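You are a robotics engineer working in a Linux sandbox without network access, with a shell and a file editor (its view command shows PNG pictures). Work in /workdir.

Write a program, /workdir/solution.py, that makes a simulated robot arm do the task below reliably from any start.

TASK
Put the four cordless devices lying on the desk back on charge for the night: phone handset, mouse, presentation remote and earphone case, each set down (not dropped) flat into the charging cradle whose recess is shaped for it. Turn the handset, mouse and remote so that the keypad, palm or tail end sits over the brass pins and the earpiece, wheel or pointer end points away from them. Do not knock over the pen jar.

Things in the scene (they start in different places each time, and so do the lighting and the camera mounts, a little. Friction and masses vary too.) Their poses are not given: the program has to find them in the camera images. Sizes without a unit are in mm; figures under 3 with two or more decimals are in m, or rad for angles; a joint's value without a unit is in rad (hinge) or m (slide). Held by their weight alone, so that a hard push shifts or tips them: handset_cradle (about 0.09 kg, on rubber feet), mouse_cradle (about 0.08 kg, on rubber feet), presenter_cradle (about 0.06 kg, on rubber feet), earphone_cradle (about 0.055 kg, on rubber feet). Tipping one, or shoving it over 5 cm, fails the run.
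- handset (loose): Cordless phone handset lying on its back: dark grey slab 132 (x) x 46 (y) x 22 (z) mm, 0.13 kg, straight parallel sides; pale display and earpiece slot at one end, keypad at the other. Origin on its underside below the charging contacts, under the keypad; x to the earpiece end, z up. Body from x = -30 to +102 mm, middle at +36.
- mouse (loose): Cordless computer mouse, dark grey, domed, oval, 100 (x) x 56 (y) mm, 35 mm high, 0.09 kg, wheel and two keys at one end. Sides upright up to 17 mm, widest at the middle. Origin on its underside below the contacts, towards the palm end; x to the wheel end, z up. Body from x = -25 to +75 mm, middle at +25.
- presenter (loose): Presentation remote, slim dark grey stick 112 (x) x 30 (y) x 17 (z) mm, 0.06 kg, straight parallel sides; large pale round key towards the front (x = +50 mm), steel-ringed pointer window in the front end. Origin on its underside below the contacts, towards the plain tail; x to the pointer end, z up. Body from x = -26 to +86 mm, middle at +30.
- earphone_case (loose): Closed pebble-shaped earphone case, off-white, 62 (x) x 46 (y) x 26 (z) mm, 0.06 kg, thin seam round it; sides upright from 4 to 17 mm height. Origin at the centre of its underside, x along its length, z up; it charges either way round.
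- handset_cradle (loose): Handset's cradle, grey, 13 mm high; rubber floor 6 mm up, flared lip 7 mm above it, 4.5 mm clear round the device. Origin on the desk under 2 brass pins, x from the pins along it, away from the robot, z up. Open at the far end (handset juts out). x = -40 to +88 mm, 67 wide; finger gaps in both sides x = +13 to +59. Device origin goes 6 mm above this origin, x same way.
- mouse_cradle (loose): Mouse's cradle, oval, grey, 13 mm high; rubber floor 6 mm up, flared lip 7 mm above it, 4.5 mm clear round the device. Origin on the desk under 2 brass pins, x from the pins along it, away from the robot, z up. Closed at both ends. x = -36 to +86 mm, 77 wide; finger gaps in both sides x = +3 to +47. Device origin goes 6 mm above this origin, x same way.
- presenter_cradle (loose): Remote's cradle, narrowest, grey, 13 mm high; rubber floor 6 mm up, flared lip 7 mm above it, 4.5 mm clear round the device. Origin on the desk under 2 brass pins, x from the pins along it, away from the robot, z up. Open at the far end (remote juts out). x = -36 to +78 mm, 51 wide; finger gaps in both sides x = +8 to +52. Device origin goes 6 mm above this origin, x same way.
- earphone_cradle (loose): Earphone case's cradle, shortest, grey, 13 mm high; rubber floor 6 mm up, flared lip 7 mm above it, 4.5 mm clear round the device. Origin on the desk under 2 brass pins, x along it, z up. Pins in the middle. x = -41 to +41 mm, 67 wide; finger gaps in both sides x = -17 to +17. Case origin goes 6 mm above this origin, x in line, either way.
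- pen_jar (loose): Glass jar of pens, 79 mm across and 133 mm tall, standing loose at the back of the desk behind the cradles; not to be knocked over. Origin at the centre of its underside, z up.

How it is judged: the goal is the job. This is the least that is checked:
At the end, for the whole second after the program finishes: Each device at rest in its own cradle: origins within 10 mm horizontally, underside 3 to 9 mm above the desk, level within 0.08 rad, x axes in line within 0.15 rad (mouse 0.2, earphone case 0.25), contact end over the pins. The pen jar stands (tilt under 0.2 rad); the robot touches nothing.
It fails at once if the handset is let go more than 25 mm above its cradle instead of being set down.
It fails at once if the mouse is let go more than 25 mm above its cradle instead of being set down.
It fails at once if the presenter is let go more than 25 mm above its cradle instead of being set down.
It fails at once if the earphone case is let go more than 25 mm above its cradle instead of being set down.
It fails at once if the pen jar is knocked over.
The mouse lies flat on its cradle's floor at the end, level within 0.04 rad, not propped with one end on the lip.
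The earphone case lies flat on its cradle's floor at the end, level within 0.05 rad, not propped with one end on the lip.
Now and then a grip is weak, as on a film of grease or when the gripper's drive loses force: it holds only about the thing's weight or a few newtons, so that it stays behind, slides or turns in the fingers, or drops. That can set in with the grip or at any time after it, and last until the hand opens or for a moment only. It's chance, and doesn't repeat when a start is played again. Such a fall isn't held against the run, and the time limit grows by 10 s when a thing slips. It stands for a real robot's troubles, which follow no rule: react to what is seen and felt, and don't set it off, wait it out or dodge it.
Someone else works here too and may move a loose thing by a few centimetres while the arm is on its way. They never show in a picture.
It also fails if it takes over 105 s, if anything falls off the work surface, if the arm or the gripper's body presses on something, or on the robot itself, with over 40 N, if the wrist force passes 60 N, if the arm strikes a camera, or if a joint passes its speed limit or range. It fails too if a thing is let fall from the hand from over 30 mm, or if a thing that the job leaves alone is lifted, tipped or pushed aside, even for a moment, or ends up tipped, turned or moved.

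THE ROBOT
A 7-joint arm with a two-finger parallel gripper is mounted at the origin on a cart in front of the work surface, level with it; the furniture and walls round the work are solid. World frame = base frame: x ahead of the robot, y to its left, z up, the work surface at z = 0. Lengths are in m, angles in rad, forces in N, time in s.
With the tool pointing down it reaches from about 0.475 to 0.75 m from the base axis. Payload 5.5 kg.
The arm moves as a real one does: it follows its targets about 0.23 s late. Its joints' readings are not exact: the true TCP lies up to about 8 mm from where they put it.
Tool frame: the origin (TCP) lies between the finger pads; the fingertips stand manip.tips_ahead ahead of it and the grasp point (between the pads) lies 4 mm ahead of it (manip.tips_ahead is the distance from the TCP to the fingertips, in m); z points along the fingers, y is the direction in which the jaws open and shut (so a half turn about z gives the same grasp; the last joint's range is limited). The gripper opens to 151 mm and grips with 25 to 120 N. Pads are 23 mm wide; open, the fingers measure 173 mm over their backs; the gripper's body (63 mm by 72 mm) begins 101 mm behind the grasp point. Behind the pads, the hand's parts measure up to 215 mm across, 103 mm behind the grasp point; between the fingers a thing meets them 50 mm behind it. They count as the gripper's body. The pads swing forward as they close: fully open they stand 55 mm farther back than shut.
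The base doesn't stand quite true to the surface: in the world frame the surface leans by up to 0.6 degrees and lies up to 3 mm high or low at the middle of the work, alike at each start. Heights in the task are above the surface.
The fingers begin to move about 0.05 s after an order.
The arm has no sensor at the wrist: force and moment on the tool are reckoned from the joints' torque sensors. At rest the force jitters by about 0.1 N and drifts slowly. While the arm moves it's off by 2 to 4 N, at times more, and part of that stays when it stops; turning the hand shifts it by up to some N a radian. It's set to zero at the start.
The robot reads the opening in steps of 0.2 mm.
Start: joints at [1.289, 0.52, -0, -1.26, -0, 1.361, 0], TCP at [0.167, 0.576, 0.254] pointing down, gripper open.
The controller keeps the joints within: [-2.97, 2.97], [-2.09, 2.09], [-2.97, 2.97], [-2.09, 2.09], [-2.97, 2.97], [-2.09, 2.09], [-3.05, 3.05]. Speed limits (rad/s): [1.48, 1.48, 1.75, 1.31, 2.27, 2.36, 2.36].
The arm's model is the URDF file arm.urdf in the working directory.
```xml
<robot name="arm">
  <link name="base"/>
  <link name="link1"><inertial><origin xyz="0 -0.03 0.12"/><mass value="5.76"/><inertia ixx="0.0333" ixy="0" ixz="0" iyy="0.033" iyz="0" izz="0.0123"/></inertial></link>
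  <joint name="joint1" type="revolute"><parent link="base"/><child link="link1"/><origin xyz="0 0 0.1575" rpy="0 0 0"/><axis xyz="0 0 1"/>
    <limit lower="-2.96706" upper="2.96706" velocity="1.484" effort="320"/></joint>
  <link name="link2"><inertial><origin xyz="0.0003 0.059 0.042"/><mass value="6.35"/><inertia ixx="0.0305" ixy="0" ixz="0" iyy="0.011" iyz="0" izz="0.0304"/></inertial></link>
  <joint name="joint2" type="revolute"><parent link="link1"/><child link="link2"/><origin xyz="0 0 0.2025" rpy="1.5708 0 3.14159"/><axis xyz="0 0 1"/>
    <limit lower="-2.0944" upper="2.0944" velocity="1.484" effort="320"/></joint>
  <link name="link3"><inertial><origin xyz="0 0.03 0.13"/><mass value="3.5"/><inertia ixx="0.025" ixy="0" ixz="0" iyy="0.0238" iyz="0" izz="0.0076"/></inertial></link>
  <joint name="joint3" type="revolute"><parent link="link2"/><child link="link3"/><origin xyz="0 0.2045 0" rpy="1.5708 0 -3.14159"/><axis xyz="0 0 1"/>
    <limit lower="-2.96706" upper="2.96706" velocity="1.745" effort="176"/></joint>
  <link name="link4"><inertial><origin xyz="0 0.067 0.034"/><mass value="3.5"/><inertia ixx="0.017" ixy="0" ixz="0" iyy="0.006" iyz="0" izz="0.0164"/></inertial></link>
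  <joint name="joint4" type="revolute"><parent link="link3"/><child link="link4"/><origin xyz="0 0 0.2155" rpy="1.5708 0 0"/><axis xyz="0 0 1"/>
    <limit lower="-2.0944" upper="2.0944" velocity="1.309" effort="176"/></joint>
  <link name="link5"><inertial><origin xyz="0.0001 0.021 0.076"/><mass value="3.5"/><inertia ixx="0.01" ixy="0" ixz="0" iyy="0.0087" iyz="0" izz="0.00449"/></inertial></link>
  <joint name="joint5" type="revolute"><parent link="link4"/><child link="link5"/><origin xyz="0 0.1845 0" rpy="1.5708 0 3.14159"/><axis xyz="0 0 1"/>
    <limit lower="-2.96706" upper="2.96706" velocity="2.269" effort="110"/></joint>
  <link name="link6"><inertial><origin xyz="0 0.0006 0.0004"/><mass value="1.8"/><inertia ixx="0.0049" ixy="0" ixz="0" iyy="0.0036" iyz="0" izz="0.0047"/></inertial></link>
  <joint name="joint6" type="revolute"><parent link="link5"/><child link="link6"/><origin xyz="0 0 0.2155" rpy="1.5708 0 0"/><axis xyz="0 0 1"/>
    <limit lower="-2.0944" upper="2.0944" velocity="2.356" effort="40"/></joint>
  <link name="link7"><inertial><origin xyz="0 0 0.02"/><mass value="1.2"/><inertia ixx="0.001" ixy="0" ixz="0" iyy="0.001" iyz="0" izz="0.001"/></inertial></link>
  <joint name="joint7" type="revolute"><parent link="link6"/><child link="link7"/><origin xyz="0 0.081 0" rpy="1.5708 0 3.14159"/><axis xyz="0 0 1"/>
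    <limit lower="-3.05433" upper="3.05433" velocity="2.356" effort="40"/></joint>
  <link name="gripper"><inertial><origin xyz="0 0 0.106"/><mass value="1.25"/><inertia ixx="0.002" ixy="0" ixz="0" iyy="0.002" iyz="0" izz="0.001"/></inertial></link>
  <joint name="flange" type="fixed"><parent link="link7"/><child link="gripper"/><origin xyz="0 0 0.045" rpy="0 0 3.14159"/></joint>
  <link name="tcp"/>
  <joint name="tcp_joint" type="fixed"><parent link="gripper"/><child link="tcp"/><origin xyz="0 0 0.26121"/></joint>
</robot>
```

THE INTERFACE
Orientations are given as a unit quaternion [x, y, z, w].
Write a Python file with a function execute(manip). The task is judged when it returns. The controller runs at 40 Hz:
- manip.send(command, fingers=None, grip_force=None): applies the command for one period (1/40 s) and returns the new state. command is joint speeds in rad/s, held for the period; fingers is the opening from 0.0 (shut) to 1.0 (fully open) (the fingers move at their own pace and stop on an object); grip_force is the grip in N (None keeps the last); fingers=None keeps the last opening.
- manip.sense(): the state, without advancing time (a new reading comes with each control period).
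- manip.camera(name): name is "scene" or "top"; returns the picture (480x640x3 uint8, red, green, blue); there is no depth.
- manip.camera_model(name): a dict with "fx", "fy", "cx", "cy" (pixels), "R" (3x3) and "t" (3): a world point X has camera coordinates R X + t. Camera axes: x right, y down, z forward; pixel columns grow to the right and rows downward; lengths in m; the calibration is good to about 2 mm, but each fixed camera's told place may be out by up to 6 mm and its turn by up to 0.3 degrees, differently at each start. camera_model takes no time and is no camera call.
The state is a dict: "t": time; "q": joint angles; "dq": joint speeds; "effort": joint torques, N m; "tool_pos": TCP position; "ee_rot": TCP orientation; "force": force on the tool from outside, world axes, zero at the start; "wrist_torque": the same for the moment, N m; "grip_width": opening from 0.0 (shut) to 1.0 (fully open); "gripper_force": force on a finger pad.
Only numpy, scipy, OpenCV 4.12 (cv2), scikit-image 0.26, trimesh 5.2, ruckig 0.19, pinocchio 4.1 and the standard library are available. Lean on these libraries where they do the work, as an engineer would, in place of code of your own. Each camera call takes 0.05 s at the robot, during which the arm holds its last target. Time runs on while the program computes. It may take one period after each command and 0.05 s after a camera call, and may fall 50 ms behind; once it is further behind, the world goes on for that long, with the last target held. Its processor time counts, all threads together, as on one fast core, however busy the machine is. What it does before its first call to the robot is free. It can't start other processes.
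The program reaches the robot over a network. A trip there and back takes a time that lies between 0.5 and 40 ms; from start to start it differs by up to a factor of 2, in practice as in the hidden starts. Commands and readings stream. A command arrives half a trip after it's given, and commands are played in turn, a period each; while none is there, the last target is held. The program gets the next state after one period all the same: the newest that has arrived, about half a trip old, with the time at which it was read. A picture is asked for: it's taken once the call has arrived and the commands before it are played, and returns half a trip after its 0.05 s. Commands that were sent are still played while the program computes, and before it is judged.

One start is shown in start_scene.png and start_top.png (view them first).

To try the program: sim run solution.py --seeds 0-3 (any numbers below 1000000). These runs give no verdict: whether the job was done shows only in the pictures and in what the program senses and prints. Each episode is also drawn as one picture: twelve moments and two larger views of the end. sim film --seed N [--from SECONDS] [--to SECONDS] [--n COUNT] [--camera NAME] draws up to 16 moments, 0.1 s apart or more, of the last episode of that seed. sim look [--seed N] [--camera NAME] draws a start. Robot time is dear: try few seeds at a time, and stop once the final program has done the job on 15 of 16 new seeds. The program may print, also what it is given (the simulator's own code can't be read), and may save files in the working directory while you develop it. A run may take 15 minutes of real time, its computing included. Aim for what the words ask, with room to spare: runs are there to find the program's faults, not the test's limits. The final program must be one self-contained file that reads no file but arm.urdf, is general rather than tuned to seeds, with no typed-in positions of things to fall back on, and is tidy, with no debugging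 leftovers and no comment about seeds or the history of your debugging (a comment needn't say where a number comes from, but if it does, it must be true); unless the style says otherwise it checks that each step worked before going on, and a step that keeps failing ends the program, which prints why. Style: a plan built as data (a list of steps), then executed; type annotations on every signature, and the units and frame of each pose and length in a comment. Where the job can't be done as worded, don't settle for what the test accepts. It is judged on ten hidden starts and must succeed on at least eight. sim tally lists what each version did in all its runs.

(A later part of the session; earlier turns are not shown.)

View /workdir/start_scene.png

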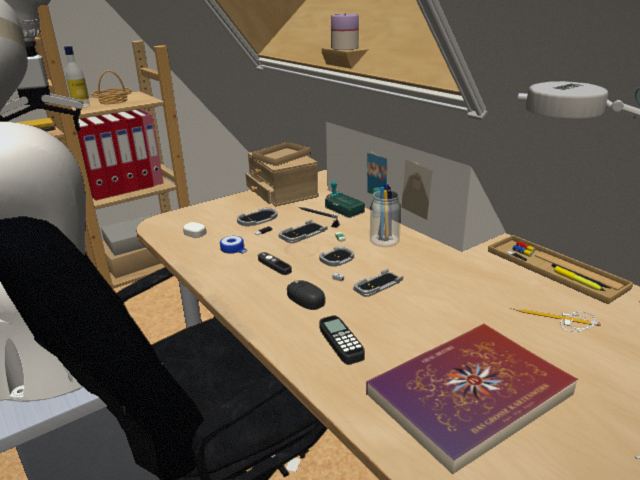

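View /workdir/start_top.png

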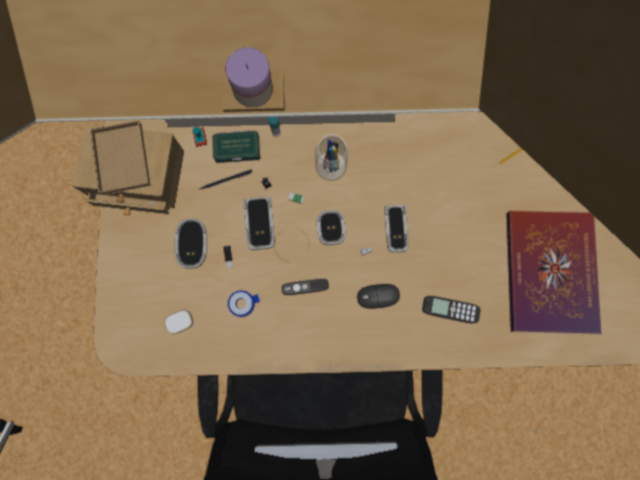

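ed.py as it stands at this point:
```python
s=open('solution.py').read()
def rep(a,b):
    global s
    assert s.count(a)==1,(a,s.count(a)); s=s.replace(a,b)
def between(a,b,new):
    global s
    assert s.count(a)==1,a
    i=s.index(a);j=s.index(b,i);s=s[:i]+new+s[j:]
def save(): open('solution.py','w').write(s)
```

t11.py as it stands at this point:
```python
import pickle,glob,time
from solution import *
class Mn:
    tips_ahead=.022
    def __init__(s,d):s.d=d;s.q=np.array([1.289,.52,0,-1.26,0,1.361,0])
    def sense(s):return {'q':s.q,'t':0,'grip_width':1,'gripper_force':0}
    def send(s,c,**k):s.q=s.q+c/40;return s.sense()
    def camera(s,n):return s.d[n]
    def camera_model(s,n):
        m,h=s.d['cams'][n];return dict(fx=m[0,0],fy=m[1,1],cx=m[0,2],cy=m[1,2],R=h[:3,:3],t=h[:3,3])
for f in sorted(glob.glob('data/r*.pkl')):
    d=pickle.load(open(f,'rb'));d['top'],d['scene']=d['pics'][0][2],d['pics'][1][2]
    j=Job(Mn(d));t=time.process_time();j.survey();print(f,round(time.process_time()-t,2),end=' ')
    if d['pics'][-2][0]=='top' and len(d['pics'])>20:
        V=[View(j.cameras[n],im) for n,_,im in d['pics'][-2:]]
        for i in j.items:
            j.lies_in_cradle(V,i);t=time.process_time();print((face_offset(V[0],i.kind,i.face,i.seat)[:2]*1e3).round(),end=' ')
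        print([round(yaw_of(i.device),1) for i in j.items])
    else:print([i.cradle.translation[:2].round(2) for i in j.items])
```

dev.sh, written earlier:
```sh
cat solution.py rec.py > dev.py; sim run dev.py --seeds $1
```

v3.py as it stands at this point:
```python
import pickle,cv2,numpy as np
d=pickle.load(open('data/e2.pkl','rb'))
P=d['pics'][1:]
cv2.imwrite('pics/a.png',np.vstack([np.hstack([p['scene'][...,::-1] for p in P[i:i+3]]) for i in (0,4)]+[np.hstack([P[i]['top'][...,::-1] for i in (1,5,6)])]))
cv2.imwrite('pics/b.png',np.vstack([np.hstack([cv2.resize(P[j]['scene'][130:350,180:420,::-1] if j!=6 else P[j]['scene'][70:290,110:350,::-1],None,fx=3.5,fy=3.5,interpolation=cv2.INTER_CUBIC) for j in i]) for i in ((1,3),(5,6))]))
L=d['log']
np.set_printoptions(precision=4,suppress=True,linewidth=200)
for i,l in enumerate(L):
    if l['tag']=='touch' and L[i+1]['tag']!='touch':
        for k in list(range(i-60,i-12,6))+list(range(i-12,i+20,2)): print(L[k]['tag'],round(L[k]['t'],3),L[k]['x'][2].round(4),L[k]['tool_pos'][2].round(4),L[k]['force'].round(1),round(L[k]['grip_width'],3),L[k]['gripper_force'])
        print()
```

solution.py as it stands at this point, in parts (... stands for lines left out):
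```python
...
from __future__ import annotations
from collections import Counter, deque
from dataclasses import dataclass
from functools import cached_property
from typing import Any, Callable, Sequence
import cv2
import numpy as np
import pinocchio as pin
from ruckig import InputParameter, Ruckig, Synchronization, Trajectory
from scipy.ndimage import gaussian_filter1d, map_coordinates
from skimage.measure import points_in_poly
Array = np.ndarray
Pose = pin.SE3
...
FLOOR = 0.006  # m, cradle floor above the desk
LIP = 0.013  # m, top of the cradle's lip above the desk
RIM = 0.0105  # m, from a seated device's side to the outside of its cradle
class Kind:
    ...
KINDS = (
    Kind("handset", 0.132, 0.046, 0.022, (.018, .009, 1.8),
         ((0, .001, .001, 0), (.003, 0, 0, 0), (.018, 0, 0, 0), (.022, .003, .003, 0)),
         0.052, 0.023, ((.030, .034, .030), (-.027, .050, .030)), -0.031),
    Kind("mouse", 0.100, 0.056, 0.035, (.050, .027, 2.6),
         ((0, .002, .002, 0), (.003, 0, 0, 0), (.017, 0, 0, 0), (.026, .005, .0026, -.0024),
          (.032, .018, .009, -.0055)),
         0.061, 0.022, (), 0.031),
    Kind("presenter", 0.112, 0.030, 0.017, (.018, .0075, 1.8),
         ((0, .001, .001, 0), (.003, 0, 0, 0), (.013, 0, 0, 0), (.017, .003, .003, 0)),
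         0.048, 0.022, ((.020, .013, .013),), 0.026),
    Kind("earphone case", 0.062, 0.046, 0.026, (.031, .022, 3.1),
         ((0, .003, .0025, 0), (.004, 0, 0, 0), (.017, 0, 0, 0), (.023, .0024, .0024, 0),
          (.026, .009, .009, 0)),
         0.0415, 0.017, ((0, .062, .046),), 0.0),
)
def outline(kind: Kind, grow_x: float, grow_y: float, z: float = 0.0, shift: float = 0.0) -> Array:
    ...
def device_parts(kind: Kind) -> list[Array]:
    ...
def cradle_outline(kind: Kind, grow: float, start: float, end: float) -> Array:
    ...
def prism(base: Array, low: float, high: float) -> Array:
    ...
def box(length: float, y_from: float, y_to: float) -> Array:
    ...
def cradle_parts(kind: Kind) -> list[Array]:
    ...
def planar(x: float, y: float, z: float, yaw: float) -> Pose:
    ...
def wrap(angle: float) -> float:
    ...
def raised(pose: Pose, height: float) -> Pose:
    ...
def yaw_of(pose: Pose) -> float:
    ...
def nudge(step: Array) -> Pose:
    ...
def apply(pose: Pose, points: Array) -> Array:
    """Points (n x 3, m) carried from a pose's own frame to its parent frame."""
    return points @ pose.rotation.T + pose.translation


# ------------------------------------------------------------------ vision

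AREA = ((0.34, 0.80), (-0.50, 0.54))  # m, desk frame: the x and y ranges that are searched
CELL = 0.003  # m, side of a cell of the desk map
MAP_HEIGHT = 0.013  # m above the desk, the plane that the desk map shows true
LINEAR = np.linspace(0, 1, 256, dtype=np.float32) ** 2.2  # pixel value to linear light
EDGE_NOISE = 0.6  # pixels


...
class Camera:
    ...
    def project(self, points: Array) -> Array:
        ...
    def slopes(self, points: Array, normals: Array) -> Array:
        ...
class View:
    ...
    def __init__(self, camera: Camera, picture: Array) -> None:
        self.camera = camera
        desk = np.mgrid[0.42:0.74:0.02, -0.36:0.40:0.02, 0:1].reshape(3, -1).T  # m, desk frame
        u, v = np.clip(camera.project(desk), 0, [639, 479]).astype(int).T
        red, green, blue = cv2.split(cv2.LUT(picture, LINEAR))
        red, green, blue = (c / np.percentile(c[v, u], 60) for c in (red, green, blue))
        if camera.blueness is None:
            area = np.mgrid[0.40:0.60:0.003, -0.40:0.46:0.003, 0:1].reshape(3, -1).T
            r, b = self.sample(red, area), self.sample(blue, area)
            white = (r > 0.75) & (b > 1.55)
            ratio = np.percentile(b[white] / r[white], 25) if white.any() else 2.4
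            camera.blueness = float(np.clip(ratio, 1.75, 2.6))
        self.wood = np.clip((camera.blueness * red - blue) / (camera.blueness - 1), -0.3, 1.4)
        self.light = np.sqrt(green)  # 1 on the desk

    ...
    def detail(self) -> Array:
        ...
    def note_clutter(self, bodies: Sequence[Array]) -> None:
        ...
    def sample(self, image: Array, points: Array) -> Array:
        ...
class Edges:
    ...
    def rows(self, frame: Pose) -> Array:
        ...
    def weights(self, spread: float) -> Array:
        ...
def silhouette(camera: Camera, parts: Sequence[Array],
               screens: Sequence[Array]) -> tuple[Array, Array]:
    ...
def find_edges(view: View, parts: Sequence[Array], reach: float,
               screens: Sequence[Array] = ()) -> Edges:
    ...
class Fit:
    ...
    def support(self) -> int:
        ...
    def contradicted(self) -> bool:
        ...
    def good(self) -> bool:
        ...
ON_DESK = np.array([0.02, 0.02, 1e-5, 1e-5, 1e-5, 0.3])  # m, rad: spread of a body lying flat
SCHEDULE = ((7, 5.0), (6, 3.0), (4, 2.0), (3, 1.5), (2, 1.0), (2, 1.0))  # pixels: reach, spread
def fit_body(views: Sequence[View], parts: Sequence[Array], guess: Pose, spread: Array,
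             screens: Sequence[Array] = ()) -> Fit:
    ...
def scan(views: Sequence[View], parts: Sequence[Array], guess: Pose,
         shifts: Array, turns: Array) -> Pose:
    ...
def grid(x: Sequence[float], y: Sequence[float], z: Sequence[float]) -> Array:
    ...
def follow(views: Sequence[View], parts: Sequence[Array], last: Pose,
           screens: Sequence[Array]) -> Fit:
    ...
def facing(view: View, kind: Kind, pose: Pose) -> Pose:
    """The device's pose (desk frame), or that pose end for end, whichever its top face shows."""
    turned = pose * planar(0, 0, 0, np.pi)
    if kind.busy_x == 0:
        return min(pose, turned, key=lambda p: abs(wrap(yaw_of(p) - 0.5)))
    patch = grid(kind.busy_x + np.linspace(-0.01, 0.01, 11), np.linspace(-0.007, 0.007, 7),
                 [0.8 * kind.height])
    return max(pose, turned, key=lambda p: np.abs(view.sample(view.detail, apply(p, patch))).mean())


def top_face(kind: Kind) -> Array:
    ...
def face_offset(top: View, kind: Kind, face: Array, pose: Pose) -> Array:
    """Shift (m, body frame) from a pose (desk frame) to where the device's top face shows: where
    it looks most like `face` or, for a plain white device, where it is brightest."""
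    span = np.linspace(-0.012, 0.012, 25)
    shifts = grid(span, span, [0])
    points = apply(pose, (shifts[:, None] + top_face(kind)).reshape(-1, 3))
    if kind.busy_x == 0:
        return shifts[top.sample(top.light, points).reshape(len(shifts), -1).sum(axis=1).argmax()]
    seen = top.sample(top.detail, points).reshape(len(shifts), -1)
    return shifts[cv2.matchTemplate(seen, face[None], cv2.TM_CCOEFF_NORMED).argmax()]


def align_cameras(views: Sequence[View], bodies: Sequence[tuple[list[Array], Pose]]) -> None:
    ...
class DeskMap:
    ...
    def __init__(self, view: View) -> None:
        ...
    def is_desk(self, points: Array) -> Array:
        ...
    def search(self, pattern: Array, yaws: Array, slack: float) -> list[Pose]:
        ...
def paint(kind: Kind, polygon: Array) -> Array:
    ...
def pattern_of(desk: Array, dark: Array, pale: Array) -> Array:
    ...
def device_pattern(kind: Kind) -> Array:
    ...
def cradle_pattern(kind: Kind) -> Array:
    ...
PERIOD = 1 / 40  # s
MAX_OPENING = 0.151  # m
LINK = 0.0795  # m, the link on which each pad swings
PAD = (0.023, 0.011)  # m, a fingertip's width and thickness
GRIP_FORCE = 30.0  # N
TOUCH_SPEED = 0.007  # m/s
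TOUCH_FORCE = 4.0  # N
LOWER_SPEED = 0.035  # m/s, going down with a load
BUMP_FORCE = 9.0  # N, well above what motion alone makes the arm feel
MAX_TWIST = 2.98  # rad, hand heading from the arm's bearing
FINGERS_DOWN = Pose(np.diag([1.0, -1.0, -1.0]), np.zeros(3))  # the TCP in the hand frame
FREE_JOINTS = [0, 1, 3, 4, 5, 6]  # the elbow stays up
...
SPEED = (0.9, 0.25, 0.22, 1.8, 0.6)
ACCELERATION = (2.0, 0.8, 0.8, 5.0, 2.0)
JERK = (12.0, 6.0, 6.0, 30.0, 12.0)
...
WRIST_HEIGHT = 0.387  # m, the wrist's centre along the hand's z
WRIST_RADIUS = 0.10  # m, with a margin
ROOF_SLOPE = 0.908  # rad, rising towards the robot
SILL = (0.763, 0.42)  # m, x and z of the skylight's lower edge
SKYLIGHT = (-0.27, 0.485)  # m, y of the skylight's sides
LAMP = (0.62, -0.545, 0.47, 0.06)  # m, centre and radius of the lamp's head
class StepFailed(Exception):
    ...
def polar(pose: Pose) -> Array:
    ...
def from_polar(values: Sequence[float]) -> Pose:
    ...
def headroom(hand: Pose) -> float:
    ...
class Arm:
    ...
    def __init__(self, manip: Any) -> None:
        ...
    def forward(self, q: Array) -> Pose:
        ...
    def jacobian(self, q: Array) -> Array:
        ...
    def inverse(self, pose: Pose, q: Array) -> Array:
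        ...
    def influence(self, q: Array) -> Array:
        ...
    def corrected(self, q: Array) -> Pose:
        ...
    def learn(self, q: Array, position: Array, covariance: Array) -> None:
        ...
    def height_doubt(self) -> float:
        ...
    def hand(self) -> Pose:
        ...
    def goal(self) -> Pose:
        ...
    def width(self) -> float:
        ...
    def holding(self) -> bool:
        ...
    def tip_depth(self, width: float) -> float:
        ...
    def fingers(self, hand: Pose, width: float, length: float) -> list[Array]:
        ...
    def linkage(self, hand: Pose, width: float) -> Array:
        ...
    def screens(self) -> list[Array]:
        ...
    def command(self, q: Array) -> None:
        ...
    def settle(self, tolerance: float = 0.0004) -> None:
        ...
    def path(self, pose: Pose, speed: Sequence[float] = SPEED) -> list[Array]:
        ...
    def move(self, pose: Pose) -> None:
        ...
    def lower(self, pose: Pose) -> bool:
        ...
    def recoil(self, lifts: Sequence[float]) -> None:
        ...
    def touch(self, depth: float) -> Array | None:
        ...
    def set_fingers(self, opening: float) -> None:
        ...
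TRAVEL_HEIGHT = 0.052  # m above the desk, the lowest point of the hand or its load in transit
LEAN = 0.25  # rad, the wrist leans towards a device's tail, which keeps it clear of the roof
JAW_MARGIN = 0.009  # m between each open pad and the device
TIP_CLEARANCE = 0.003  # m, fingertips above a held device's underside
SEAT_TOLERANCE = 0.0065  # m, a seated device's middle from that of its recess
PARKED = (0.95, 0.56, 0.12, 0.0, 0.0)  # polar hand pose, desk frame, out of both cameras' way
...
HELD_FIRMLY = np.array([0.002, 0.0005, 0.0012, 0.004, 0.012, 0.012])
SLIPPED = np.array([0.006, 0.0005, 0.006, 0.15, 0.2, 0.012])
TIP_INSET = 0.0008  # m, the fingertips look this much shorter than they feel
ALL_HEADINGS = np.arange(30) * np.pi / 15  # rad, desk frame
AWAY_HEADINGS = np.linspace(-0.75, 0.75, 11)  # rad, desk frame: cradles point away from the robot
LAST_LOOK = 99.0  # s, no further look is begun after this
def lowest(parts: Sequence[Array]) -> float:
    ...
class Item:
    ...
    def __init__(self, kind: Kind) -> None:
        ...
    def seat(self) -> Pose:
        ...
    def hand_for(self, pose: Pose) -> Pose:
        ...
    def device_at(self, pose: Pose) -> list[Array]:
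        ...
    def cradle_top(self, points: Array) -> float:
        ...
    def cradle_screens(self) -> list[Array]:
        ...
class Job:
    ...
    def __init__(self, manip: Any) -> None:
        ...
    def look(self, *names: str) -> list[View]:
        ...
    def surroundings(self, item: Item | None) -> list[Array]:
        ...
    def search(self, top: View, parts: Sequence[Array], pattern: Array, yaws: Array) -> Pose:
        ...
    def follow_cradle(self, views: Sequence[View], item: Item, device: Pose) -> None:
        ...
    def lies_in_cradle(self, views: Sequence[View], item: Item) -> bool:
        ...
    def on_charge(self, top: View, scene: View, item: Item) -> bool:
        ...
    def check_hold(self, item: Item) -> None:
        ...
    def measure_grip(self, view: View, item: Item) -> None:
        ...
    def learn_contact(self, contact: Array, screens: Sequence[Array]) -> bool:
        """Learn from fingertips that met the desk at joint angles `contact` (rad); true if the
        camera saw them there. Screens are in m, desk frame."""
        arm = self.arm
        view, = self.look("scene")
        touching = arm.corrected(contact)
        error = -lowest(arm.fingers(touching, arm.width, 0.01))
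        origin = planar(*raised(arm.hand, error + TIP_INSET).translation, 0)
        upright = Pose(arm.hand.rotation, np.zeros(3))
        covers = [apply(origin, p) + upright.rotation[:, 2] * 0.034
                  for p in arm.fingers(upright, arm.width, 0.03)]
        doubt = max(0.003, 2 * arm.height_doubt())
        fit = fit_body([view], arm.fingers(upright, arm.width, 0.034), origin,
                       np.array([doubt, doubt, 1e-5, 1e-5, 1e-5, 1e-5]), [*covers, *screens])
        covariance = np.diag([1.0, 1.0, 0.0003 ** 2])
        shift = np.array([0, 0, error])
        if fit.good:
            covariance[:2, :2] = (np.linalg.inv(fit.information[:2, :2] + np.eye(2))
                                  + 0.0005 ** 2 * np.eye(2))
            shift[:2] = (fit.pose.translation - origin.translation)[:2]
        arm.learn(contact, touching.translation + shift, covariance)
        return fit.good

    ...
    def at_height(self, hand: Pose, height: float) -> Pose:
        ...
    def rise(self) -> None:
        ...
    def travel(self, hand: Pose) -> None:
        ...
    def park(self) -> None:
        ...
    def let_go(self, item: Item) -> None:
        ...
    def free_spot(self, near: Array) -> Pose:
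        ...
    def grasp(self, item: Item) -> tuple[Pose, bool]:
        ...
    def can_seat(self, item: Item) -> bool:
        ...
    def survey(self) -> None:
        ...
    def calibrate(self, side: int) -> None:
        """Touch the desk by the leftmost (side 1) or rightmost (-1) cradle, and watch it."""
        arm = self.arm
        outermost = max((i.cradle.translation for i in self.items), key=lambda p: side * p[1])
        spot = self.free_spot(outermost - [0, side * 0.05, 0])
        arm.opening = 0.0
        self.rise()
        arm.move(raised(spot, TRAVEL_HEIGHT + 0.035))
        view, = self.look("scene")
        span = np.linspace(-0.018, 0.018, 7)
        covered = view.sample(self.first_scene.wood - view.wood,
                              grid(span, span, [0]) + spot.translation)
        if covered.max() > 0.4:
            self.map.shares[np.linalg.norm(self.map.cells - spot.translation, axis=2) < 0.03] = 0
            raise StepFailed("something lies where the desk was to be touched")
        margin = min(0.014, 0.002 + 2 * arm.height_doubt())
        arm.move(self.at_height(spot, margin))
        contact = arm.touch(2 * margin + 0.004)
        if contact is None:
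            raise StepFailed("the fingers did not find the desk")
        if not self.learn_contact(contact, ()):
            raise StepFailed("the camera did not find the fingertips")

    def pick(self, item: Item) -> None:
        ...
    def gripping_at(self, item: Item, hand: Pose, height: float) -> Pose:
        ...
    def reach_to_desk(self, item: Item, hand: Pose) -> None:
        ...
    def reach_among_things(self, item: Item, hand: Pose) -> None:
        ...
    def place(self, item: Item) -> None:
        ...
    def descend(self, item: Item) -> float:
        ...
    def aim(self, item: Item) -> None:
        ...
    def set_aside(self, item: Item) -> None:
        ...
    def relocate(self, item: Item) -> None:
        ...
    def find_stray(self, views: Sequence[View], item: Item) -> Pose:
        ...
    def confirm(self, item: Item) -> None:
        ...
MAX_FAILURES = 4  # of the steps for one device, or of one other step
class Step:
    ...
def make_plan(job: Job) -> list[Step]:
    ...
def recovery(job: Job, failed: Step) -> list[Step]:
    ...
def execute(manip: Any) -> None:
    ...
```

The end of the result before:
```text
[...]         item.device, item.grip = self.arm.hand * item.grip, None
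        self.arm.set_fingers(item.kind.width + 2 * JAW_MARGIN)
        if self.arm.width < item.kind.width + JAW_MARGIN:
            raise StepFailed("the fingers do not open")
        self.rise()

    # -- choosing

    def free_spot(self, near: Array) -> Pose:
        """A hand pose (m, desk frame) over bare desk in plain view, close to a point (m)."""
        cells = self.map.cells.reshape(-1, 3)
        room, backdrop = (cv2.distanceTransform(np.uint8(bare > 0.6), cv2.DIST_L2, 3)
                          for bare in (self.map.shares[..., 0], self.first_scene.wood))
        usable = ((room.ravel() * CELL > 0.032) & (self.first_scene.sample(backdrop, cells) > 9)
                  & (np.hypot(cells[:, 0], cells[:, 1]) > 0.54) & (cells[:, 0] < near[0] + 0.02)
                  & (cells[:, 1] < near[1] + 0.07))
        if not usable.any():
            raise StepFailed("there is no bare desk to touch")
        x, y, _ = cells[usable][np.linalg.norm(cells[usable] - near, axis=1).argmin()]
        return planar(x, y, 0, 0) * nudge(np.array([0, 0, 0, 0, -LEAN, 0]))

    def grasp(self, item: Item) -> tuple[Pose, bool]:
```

```bash
cd /workdir; export OMP_NUM_THREADS=1; python3 - <<'E'
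from ed import *
rep("AREA = ((0.34, 0.80), (-0.50, 0.54))","AREA = ((0.30, 0.84), (-0.52, 0.58))")
rep("    if kind.busy_x == 0:\n        return min(","    if kind.busy_x == 0:  # either will do: take the one that points ahead or to the left\n        return min(")
rep("0.003, 0:1].reshape(3, -1).T\n","0.003, 0:1].reshape(3, -1).T  # likewise\n")
between("        arm = self.arm\n        outermost","        arm.opening = 0.0",'''        outermost = max((i.cradle.translation for i in self.items), key=lambda p: side * p[1])
        spot = self.free_spot(outermost - [0, side * 0.05, 0])
        try:
            self.touch_desk(spot)
        except StepFailed:  # the next try goes elsewhere
            self.map.shares[np.linalg.norm(self.map.cells - spot.translation, axis=2) < 0.03] = 0
            raise

    def touch_desk(self, spot: Pose) -> None:
        """Touch the desk with shut fingers under a hand pose (m, desk frame)."""
        arm = self.arm
''')
rep("        if covered.max() > 0.4:\n            self.map.shares[np.linalg.norm(self.map.cells - spot.translation, axis=2) < 0.03] = 0\n","        if covered.max() > 0.4:\n")
save()
E
cat >> t11.py <<'E'
i=j.items[0];big=[prism(box(3,-.9,.9),0,.01)];f=fit_body([j.first_scene],i.device_parts,i.device,ON_DESK,[i.device_at(i.device)[0]*1,apply(i.device,prism(box(.3,-.2,.2),-.05,.1))]);print(f.matched,f.absent)
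E
python3 t11.py 2>&1 | tail -8; awk 'length>100' solution.py; sim run solution.py --seeds 100-107
```

```text
data/r23623873.pkl 1.29 [array([ 0.68, -0.03]), array([0.62, 0.3 ]), array([ 0.64, -0.21]), array([0.63, 0.12])]
data/r23745709.pkl 1.31 [ 2. -1.] [0. 0.] [-1. -1.] [ 0. -1.] [1.8, 1.9, 1.2, 1.8]
data/r23761858.pkl 1.34 [array([ 0.68, -0.03]), array([0.62, 0.3 ]), array([ 0.64, -0.21]), array([0.63, 0.12])]
data/r23897316.pkl 1.34 [array([ 0.66, -0.17]), array([ 0.67, -0.03]), array([0.62, 0.3 ]), array([0.64, 0.14])]
data/r24248757.pkl 1.3 [-1.  1.] [-1. -1.] [ 1. -1.] [ 0. -3.] [1.3, 1.8, 1.4, 1.9]
data/r24254953.pkl 1.29 [array([ 0.68, -0.03]), array([0.62, 0.3 ]), array([ 0.64, -0.21]), array([0.63, 0.13])]
data/r24381741.pkl 1.31 [ 2. -1.] [0. 0.] [-1.  1.] [-1. -1.] [1.8, 1.9, 1.2, 1.8]
0 0
seed 100: ran (70.93 s, 1.27 s of it while the program computed)
  peaks (forces smoothed over 0.04 s; joint_speed as a share of its limit): {'wrist_N': 15.9, 'joint_speed': 0.83}
  printed:
    69.5 s: all four devices are on charge.
seed 101: ran (72.95 s, 1.45 s of it while the program computed)
  peaks (forces smoothed over 0.04 s; joint_speed as a share of its limit): {'wrist_N': 18.12, 'joint_speed': 0.77}
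  printed:
    71.5 s: all four devices are on charge.
seed 102: ran (84.09 s, 1.54 s of it while the program computed)
  peaks (forces smoothed over 0.04 s; joint_speed as a share of its limit): {'wrist_N': 17.65, 'joint_speed': 0.78}; upsets: ['handset was moved 26 mm at 2.4 s']
  printed:
    33.0 s: pick failed: the mouse is not in the hand
    82.6 s: all four devices are on charge.
seed 103: ran (75.15 s, 1.34 s of it while the program computed)
  peaks (forces smoothed over 0.04 s; joint_speed as a share of its limit): {'wrist_N': 16.86, 'joint_speed': 0.76}; upsets: ['handset was moved 18 mm at 12.9 s']
  printed:
    73.7 s: all four devices are on charge.
seed 104: ran (71.72 s, 1.28 s of it while the program computed)
  peaks (forces smoothed over 0.04 s; joint_speed as a share of its limit): {'wrist_N': 15.68, 'joint_speed': 0.79}
  printed:
    70.3 s: all four devices are on charge.
seed 105: ran (95.49 s, 1.87 s of it while the program computed)
  peaks (forces smoothed over 0.04 s; joint_speed as a share of its limit): {'wrist_N': 16.12, 'joint_speed': 0.79}; upsets: ['handset was moved 29 mm at 13.0 s']
  printed:
    48.2 s: pick failed: the presenter is not in the hand
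    74.4 s: place failed: the earphone case is not in the hand
    94.0 s: all four devices are on charge.
seed 106: ran (71.08 s, 1.38 s of it while the program computed)
  peaks (forces smoothed over 0.04 s; joint_speed as a share of its limit): {'wrist_N': 16.04, 'joint_speed': 0.8}
  printed:
    69.7 s: all four devices are on charge.
seed 107: ran (73.43 s, 1.33 s of it while the program computed)
  peaks (forces smoothed over 0.04 s; joint_speed as a share of its limit): {'wrist_N': 16.37, 'joint_speed': 0.8}
  printed:
    72.0 s: all four devices are on charge.
seed 100 drawn, picture: /workdir/pics/film_36_100.png
seed 101 drawn, picture: /workdir/pics/film_36_101.png
seed 102 drawn, picture: /workdir/pics/film_36_102.png
seed 103 drawn, picture: /workdir/pics/film_36_103.png
seed 104 drawn, picture: /workdir/pics/film_36_104.png
seed 105 drawn, picture: /workdir/pics/film_36_105.png
seed 106 drawn, picture: /workdir/pics/film_36_106.png
seed 107 drawn, picture: /workdir/pics/film_36_107.png
8 run
```

```bash
cd /workdir; cat > ends.py <<'E'
import sys,cv2,numpy as np
r=[]
for f in sys.argv[1:]:
    im=cv2.imread(f);b=im[-450:]
    z=np.hstack([cv2.resize(b[135:315,130:470],None,fx=1.45,fy=1.45,interpolation=cv2.INTER_CUBIC),cv2.resize(b[160:300,760:1020],(484,261),interpolation=cv2.INTER_CUBIC)])
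    cv2.putText(z,f[-7:-4],(3,16),0,.6,(255,0,0),2);r.append(z)
cv2.imwrite('pics/a.png',np.vstack([np.hstack(r[i:i+2]) for i in range(0,len(r),2)]))
E
python3 ends.py pics/film_36_10?.png; sim film --seed 105 --from 68 --to 78 --n 16
```

View /workdir/pics/a.png

```text
picture: /workdir/pics/part_0_105.png
```

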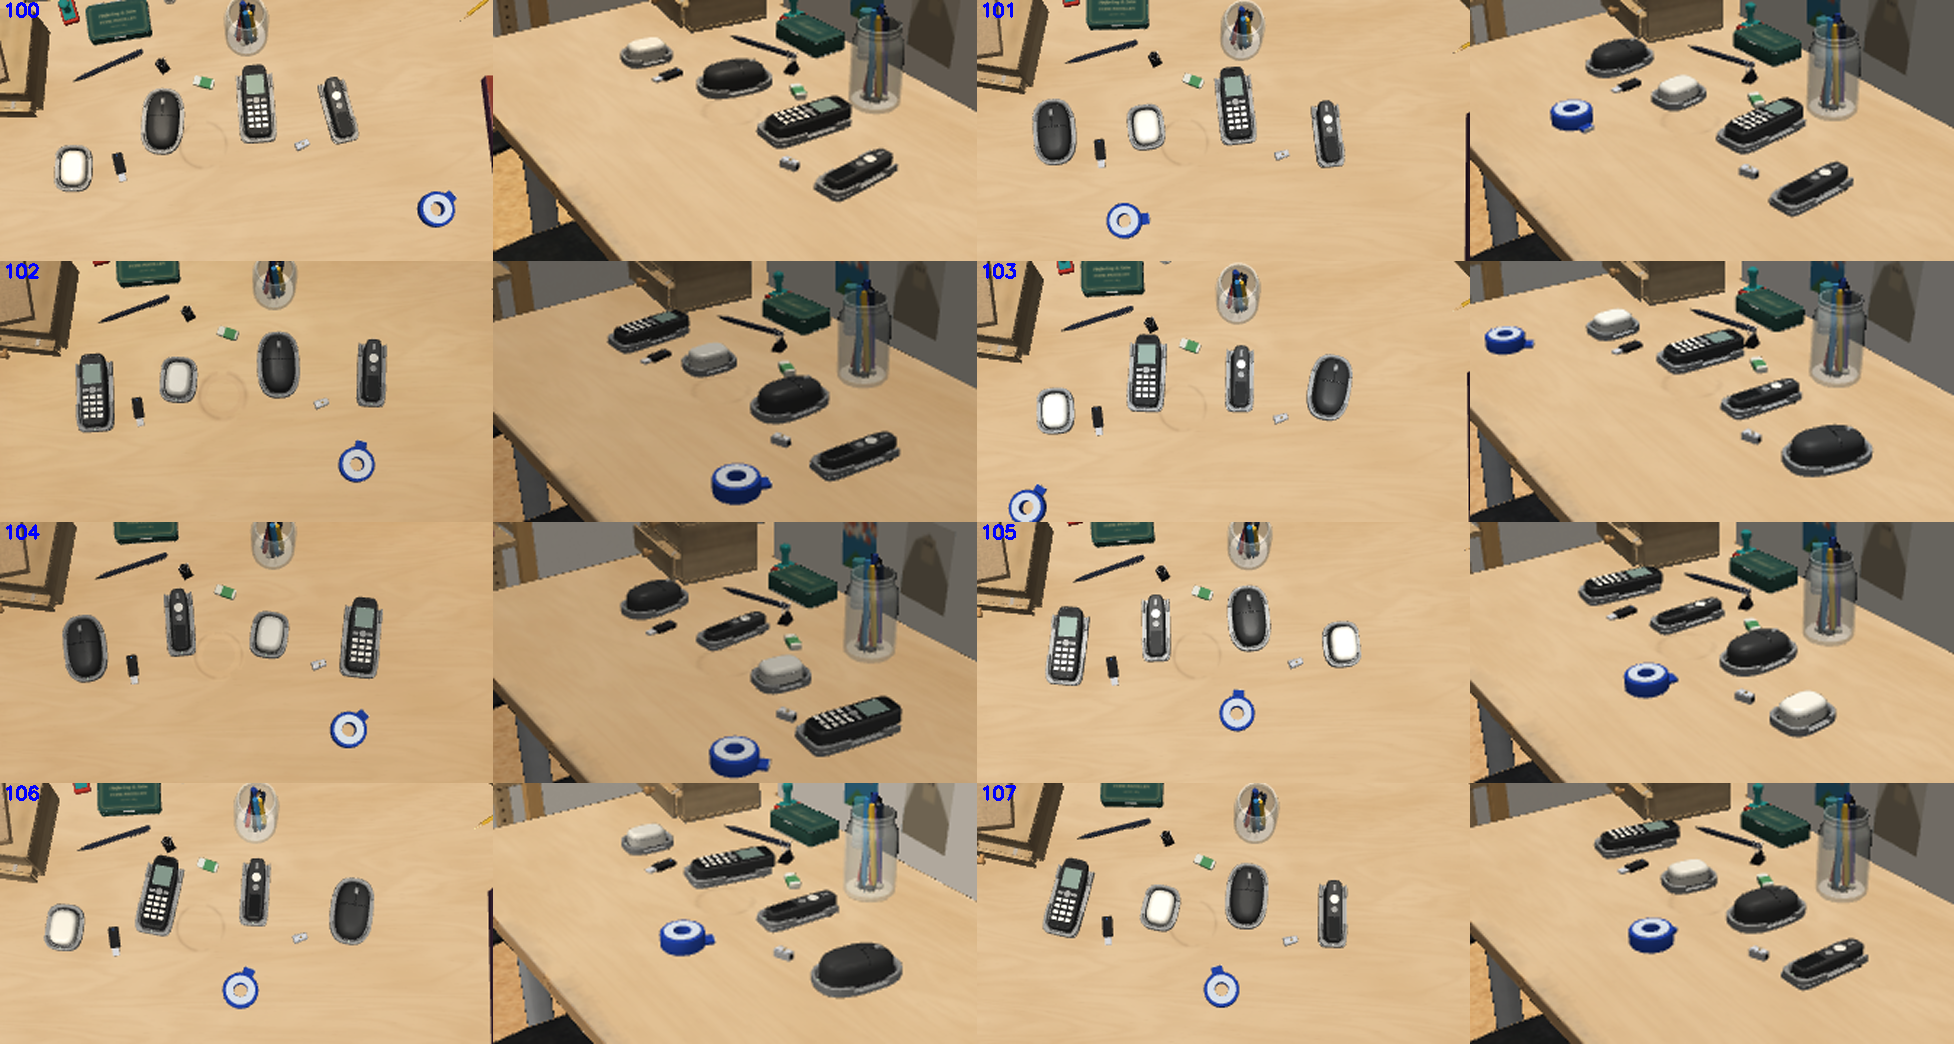

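View /workdir/pics/part_0_105.png

```bash
cd /workdir; sim run solution.py --seeds 108-115
```

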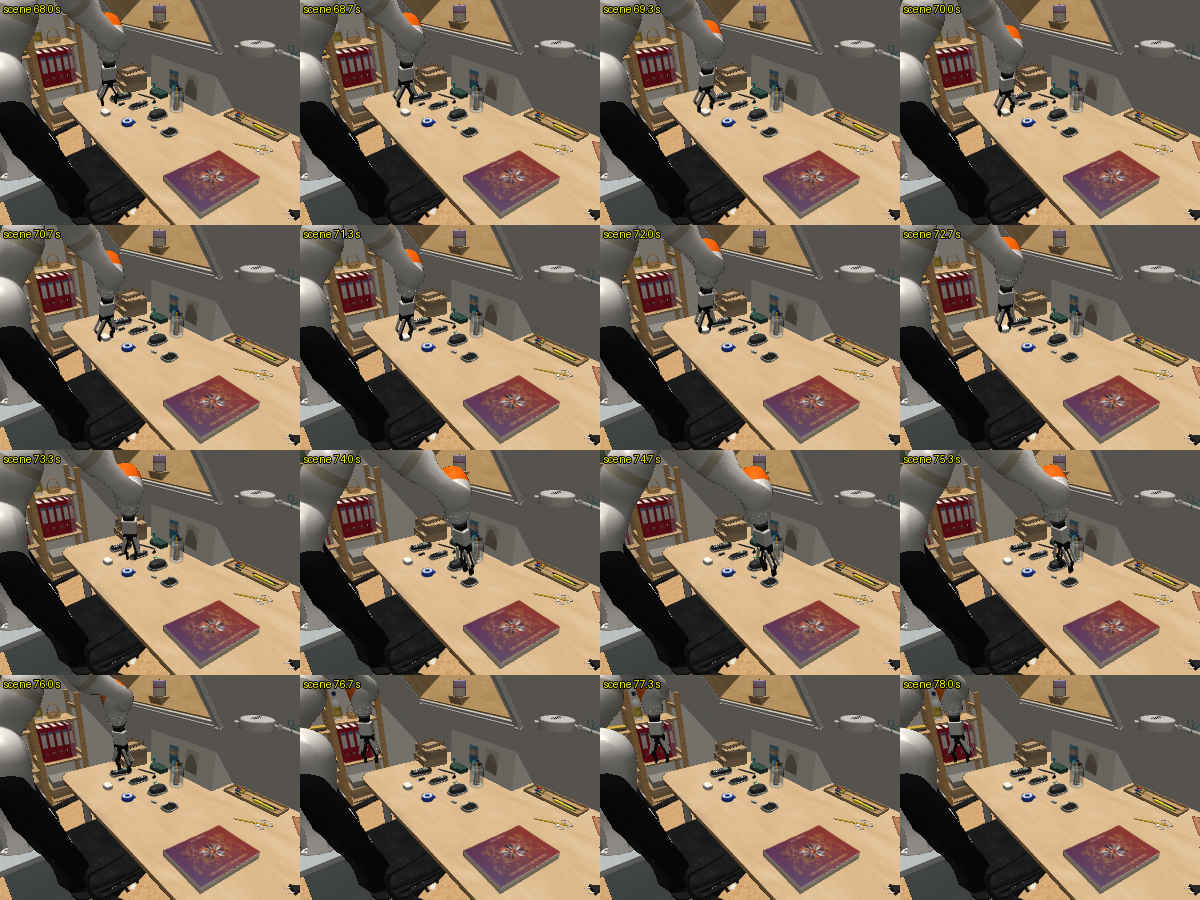

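```text
seed 108: ran (81.54 s, 1.58 s of it while the program computed)
  peaks (forces smoothed over 0.04 s; joint_speed as a share of its limit): {'wrist_N': 18.97, 'joint_speed': 0.79}; upsets: ['handset was moved 27 mm at 8.1 s']
  printed:
    61.0 s: pick failed: the earphone case is not in the hand
    80.1 s: all four devices are on charge.
seed 109: ran (72.23 s, 1.41 s of it while the program computed)
  peaks (forces smoothed over 0.04 s; joint_speed as a share of its limit): {'wrist_N': 17.15, 'joint_speed': 0.79}
  printed:
    70.8 s: all four devices are on charge.
seed 110: ran (72.79 s, 1.39 s of it while the program computed)
  peaks (forces smoothed over 0.04 s; joint_speed as a share of its limit): {'wrist_N': 16.95, 'joint_speed': 0.8}
  printed:
    71.3 s: all four devices are on charge.
seed 111: ran (74.23 s, 1.3 s of it while the program computed)
  peaks (forces smoothed over 0.04 s; joint_speed as a share of its limit): {'wrist_N': 22.79, 'joint_speed': 0.8}
  printed:
    72.8 s: all four devices are on charge.
seed 112: ran (72.52 s, 1.23 s of it while the program computed)
  peaks (forces smoothed over 0.04 s; joint_speed as a share of its limit): {'wrist_N': 18.48, 'joint_speed': 0.8}
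  printed:
    71.1 s: all four devices are on charge.
seed 113: ran (72.25 s, 1.31 s of it while the program computed)
  peaks (forces smoothed over 0.04 s; joint_speed as a share of its limit): {'wrist_N': 15.3, 'joint_speed': 0.82}
  printed:
    70.8 s: all four devices are on charge.
seed 114: ran (74.47 s, 1.26 s of it while the program computed)
  peaks (forces smoothed over 0.04 s; joint_speed as a share of its limit): {'wrist_N': 18.52, 'joint_speed': 0.78}
  printed:
    73.0 s: all four devices are on charge.
seed 115: ran (73.42 s, 1.27 s of it while the program computed)
  peaks (forces smoothed over 0.04 s; joint_speed as a share of its limit): {'wrist_N': 19.29, 'joint_speed': 0.82}
  printed:
    72.0 s: all four devices are on charge.
seed 108 drawn, picture: /workdir/pics/film_44_108.png
seed 109 drawn, picture: /workdir/pics/film_44_109.png
seed 110 drawn, picture: /workdir/pics/film_44_110.png
seed 111 drawn, picture: /workdir/pics/film_44_111.png
seed 112 drawn, picture: /workdir/pics/film_44_112.png
seed 113 drawn, picture: /workdir/pics/film_44_113.png
seed 114 drawn, picture: /workdir/pics/film_44_114.png
seed 115 drawn, picture: /workdir/pics/film_44_115.png
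8 run
```

```bash
cd /workdir; python3 ends.py pics/film_44_1??.png; sim tally | tail -30; mkdir -p dev; mv t[0-9]*.py v*.py probe*.py arm.py lib.py rec.py mis*.py dev.py dev.sh ed.py show.py fin.py ends.py data dev/; rm -rf __pycache__; ls; grep -n -i 'seed\|debug\|open(' solution.py
```

View /workdir/pics/a.png

```text
version 1, probe.py: 2 runs, on seeds 0-1; peak wrist force 0 N, highest fall 0 mm, largest shift of a thing to be left alone 0 mm
version 2, probe2.py: 1 runs, on seeds 0; peak wrist force 61 N, highest fall 0 mm, largest shift of a thing to be left alone 0 mm
version 3, probe2.py: 1 runs, on seeds 0; peak wrist force 21 N, highest fall 0 mm, largest shift of a thing to be left alone 0 mm
version 4, probe.py: 6 runs, on seeds 2-7; peak wrist force 0 N, highest fall 0 mm, largest shift of a thing to be left alone 0 mm
version 5, probe3.py: 3 runs, on seeds 1-3; peak wrist force 20 N, highest fall 0 mm, largest shift of a thing to be left alone 0 mm
version 6, dev.py: 2 runs, on seeds 0-1; peak wrist force 19 N, highest fall 0 mm, largest shift of a thing to be left alone 0 mm
version 7, dev.py: 6 runs, on seeds 2-7; peak wrist force 18 N, highest fall 12 mm, largest shift of a thing to be left alone 0 mm
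version 8, dev.py: 2 runs, on seeds 8-9; peak wrist force 19 N, highest fall 4 mm, largest shift of a thing to be left alone 0 mm
version 9, dev.py: 2 runs, on seeds 8-9; peak wrist force 19 N, highest fall 2 mm, largest shift of a thing to be left alone 0 mm
version 10, dev.py: 2 runs, on seeds 8,10; peak wrist force 20 N, highest fall 0 mm, largest shift of a thing to be left alone 0 mm
version 11, dev.py: 1 runs, on seeds 9; peak wrist force 19 N, highest fall 2 mm, largest shift of a thing to be left alone 0 mm
version 12, solution.py as it stands: 16 runs, on seeds 100-115; peak wrist force 23 N, highest fall 16 mm, largest shift of a thing to be left alone 0 mm
arm.urdf
dev
pics
solution.py
start_scene.png
start_top.png
```

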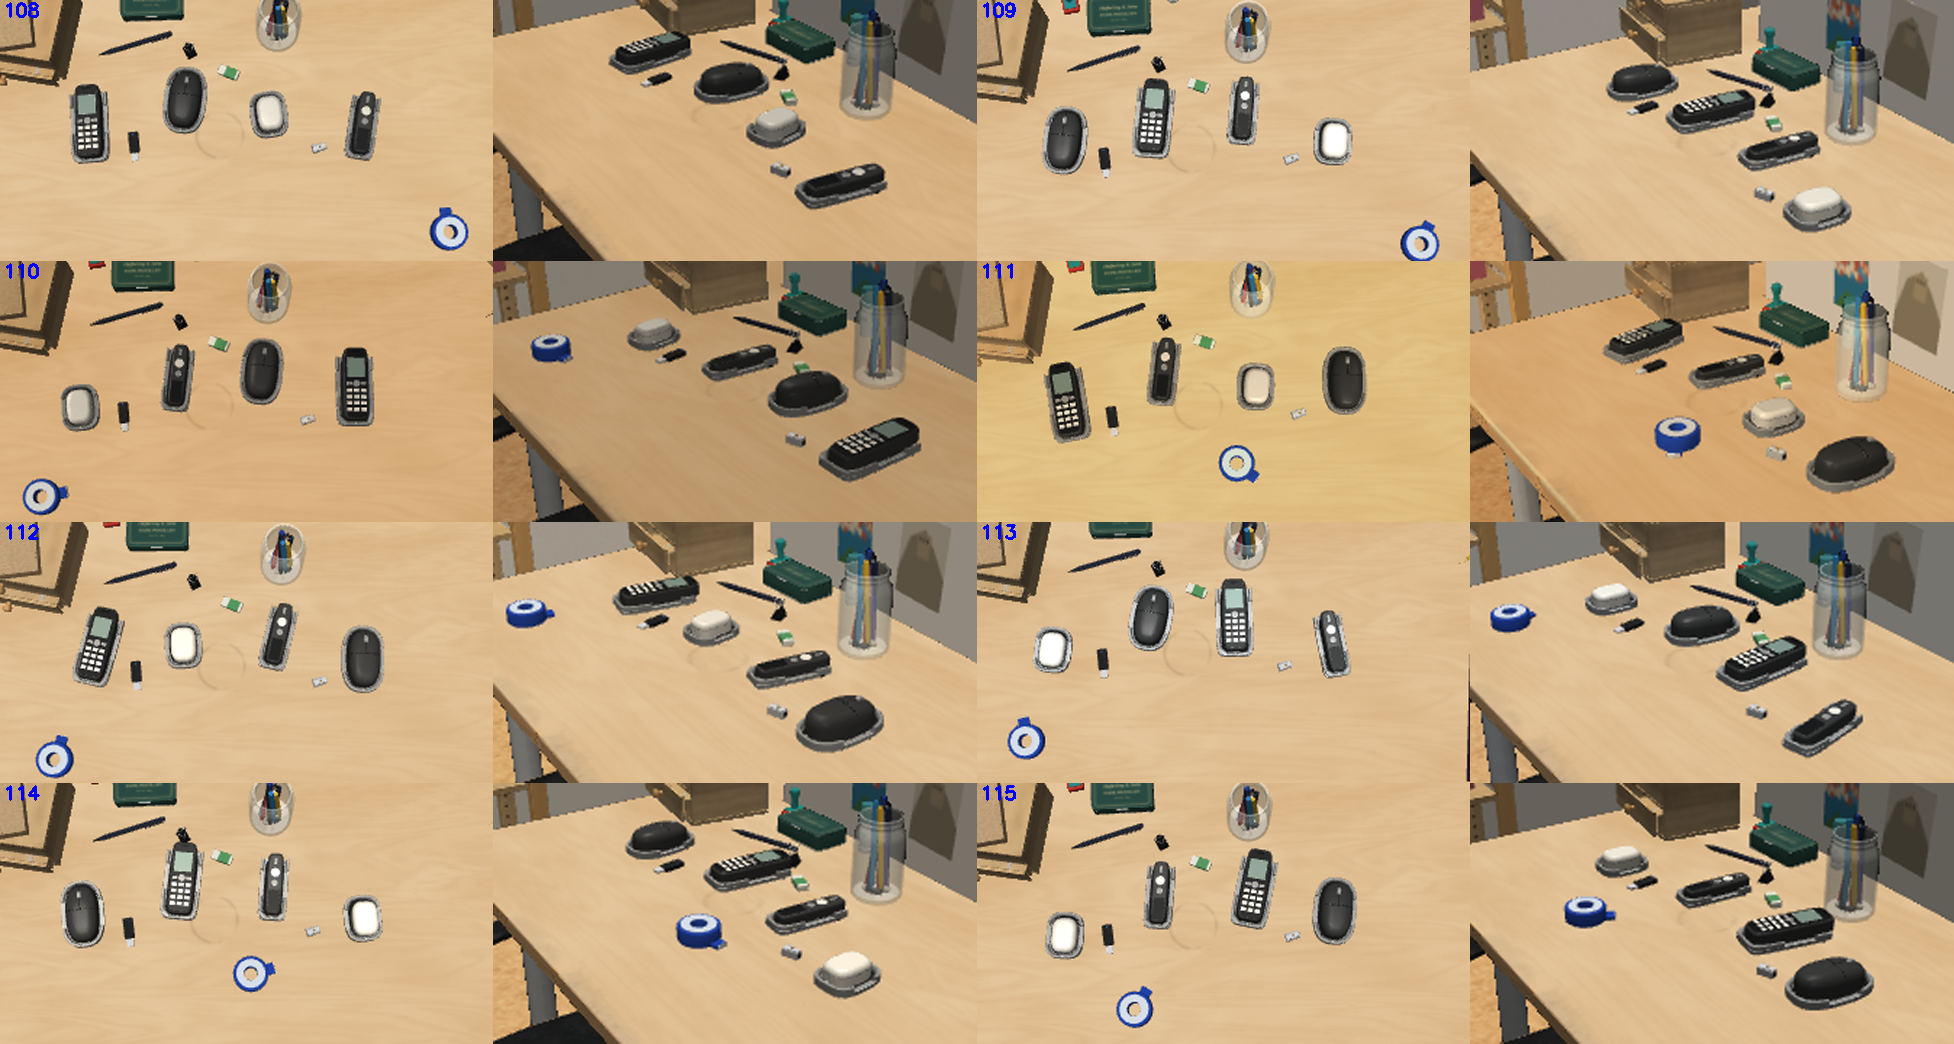

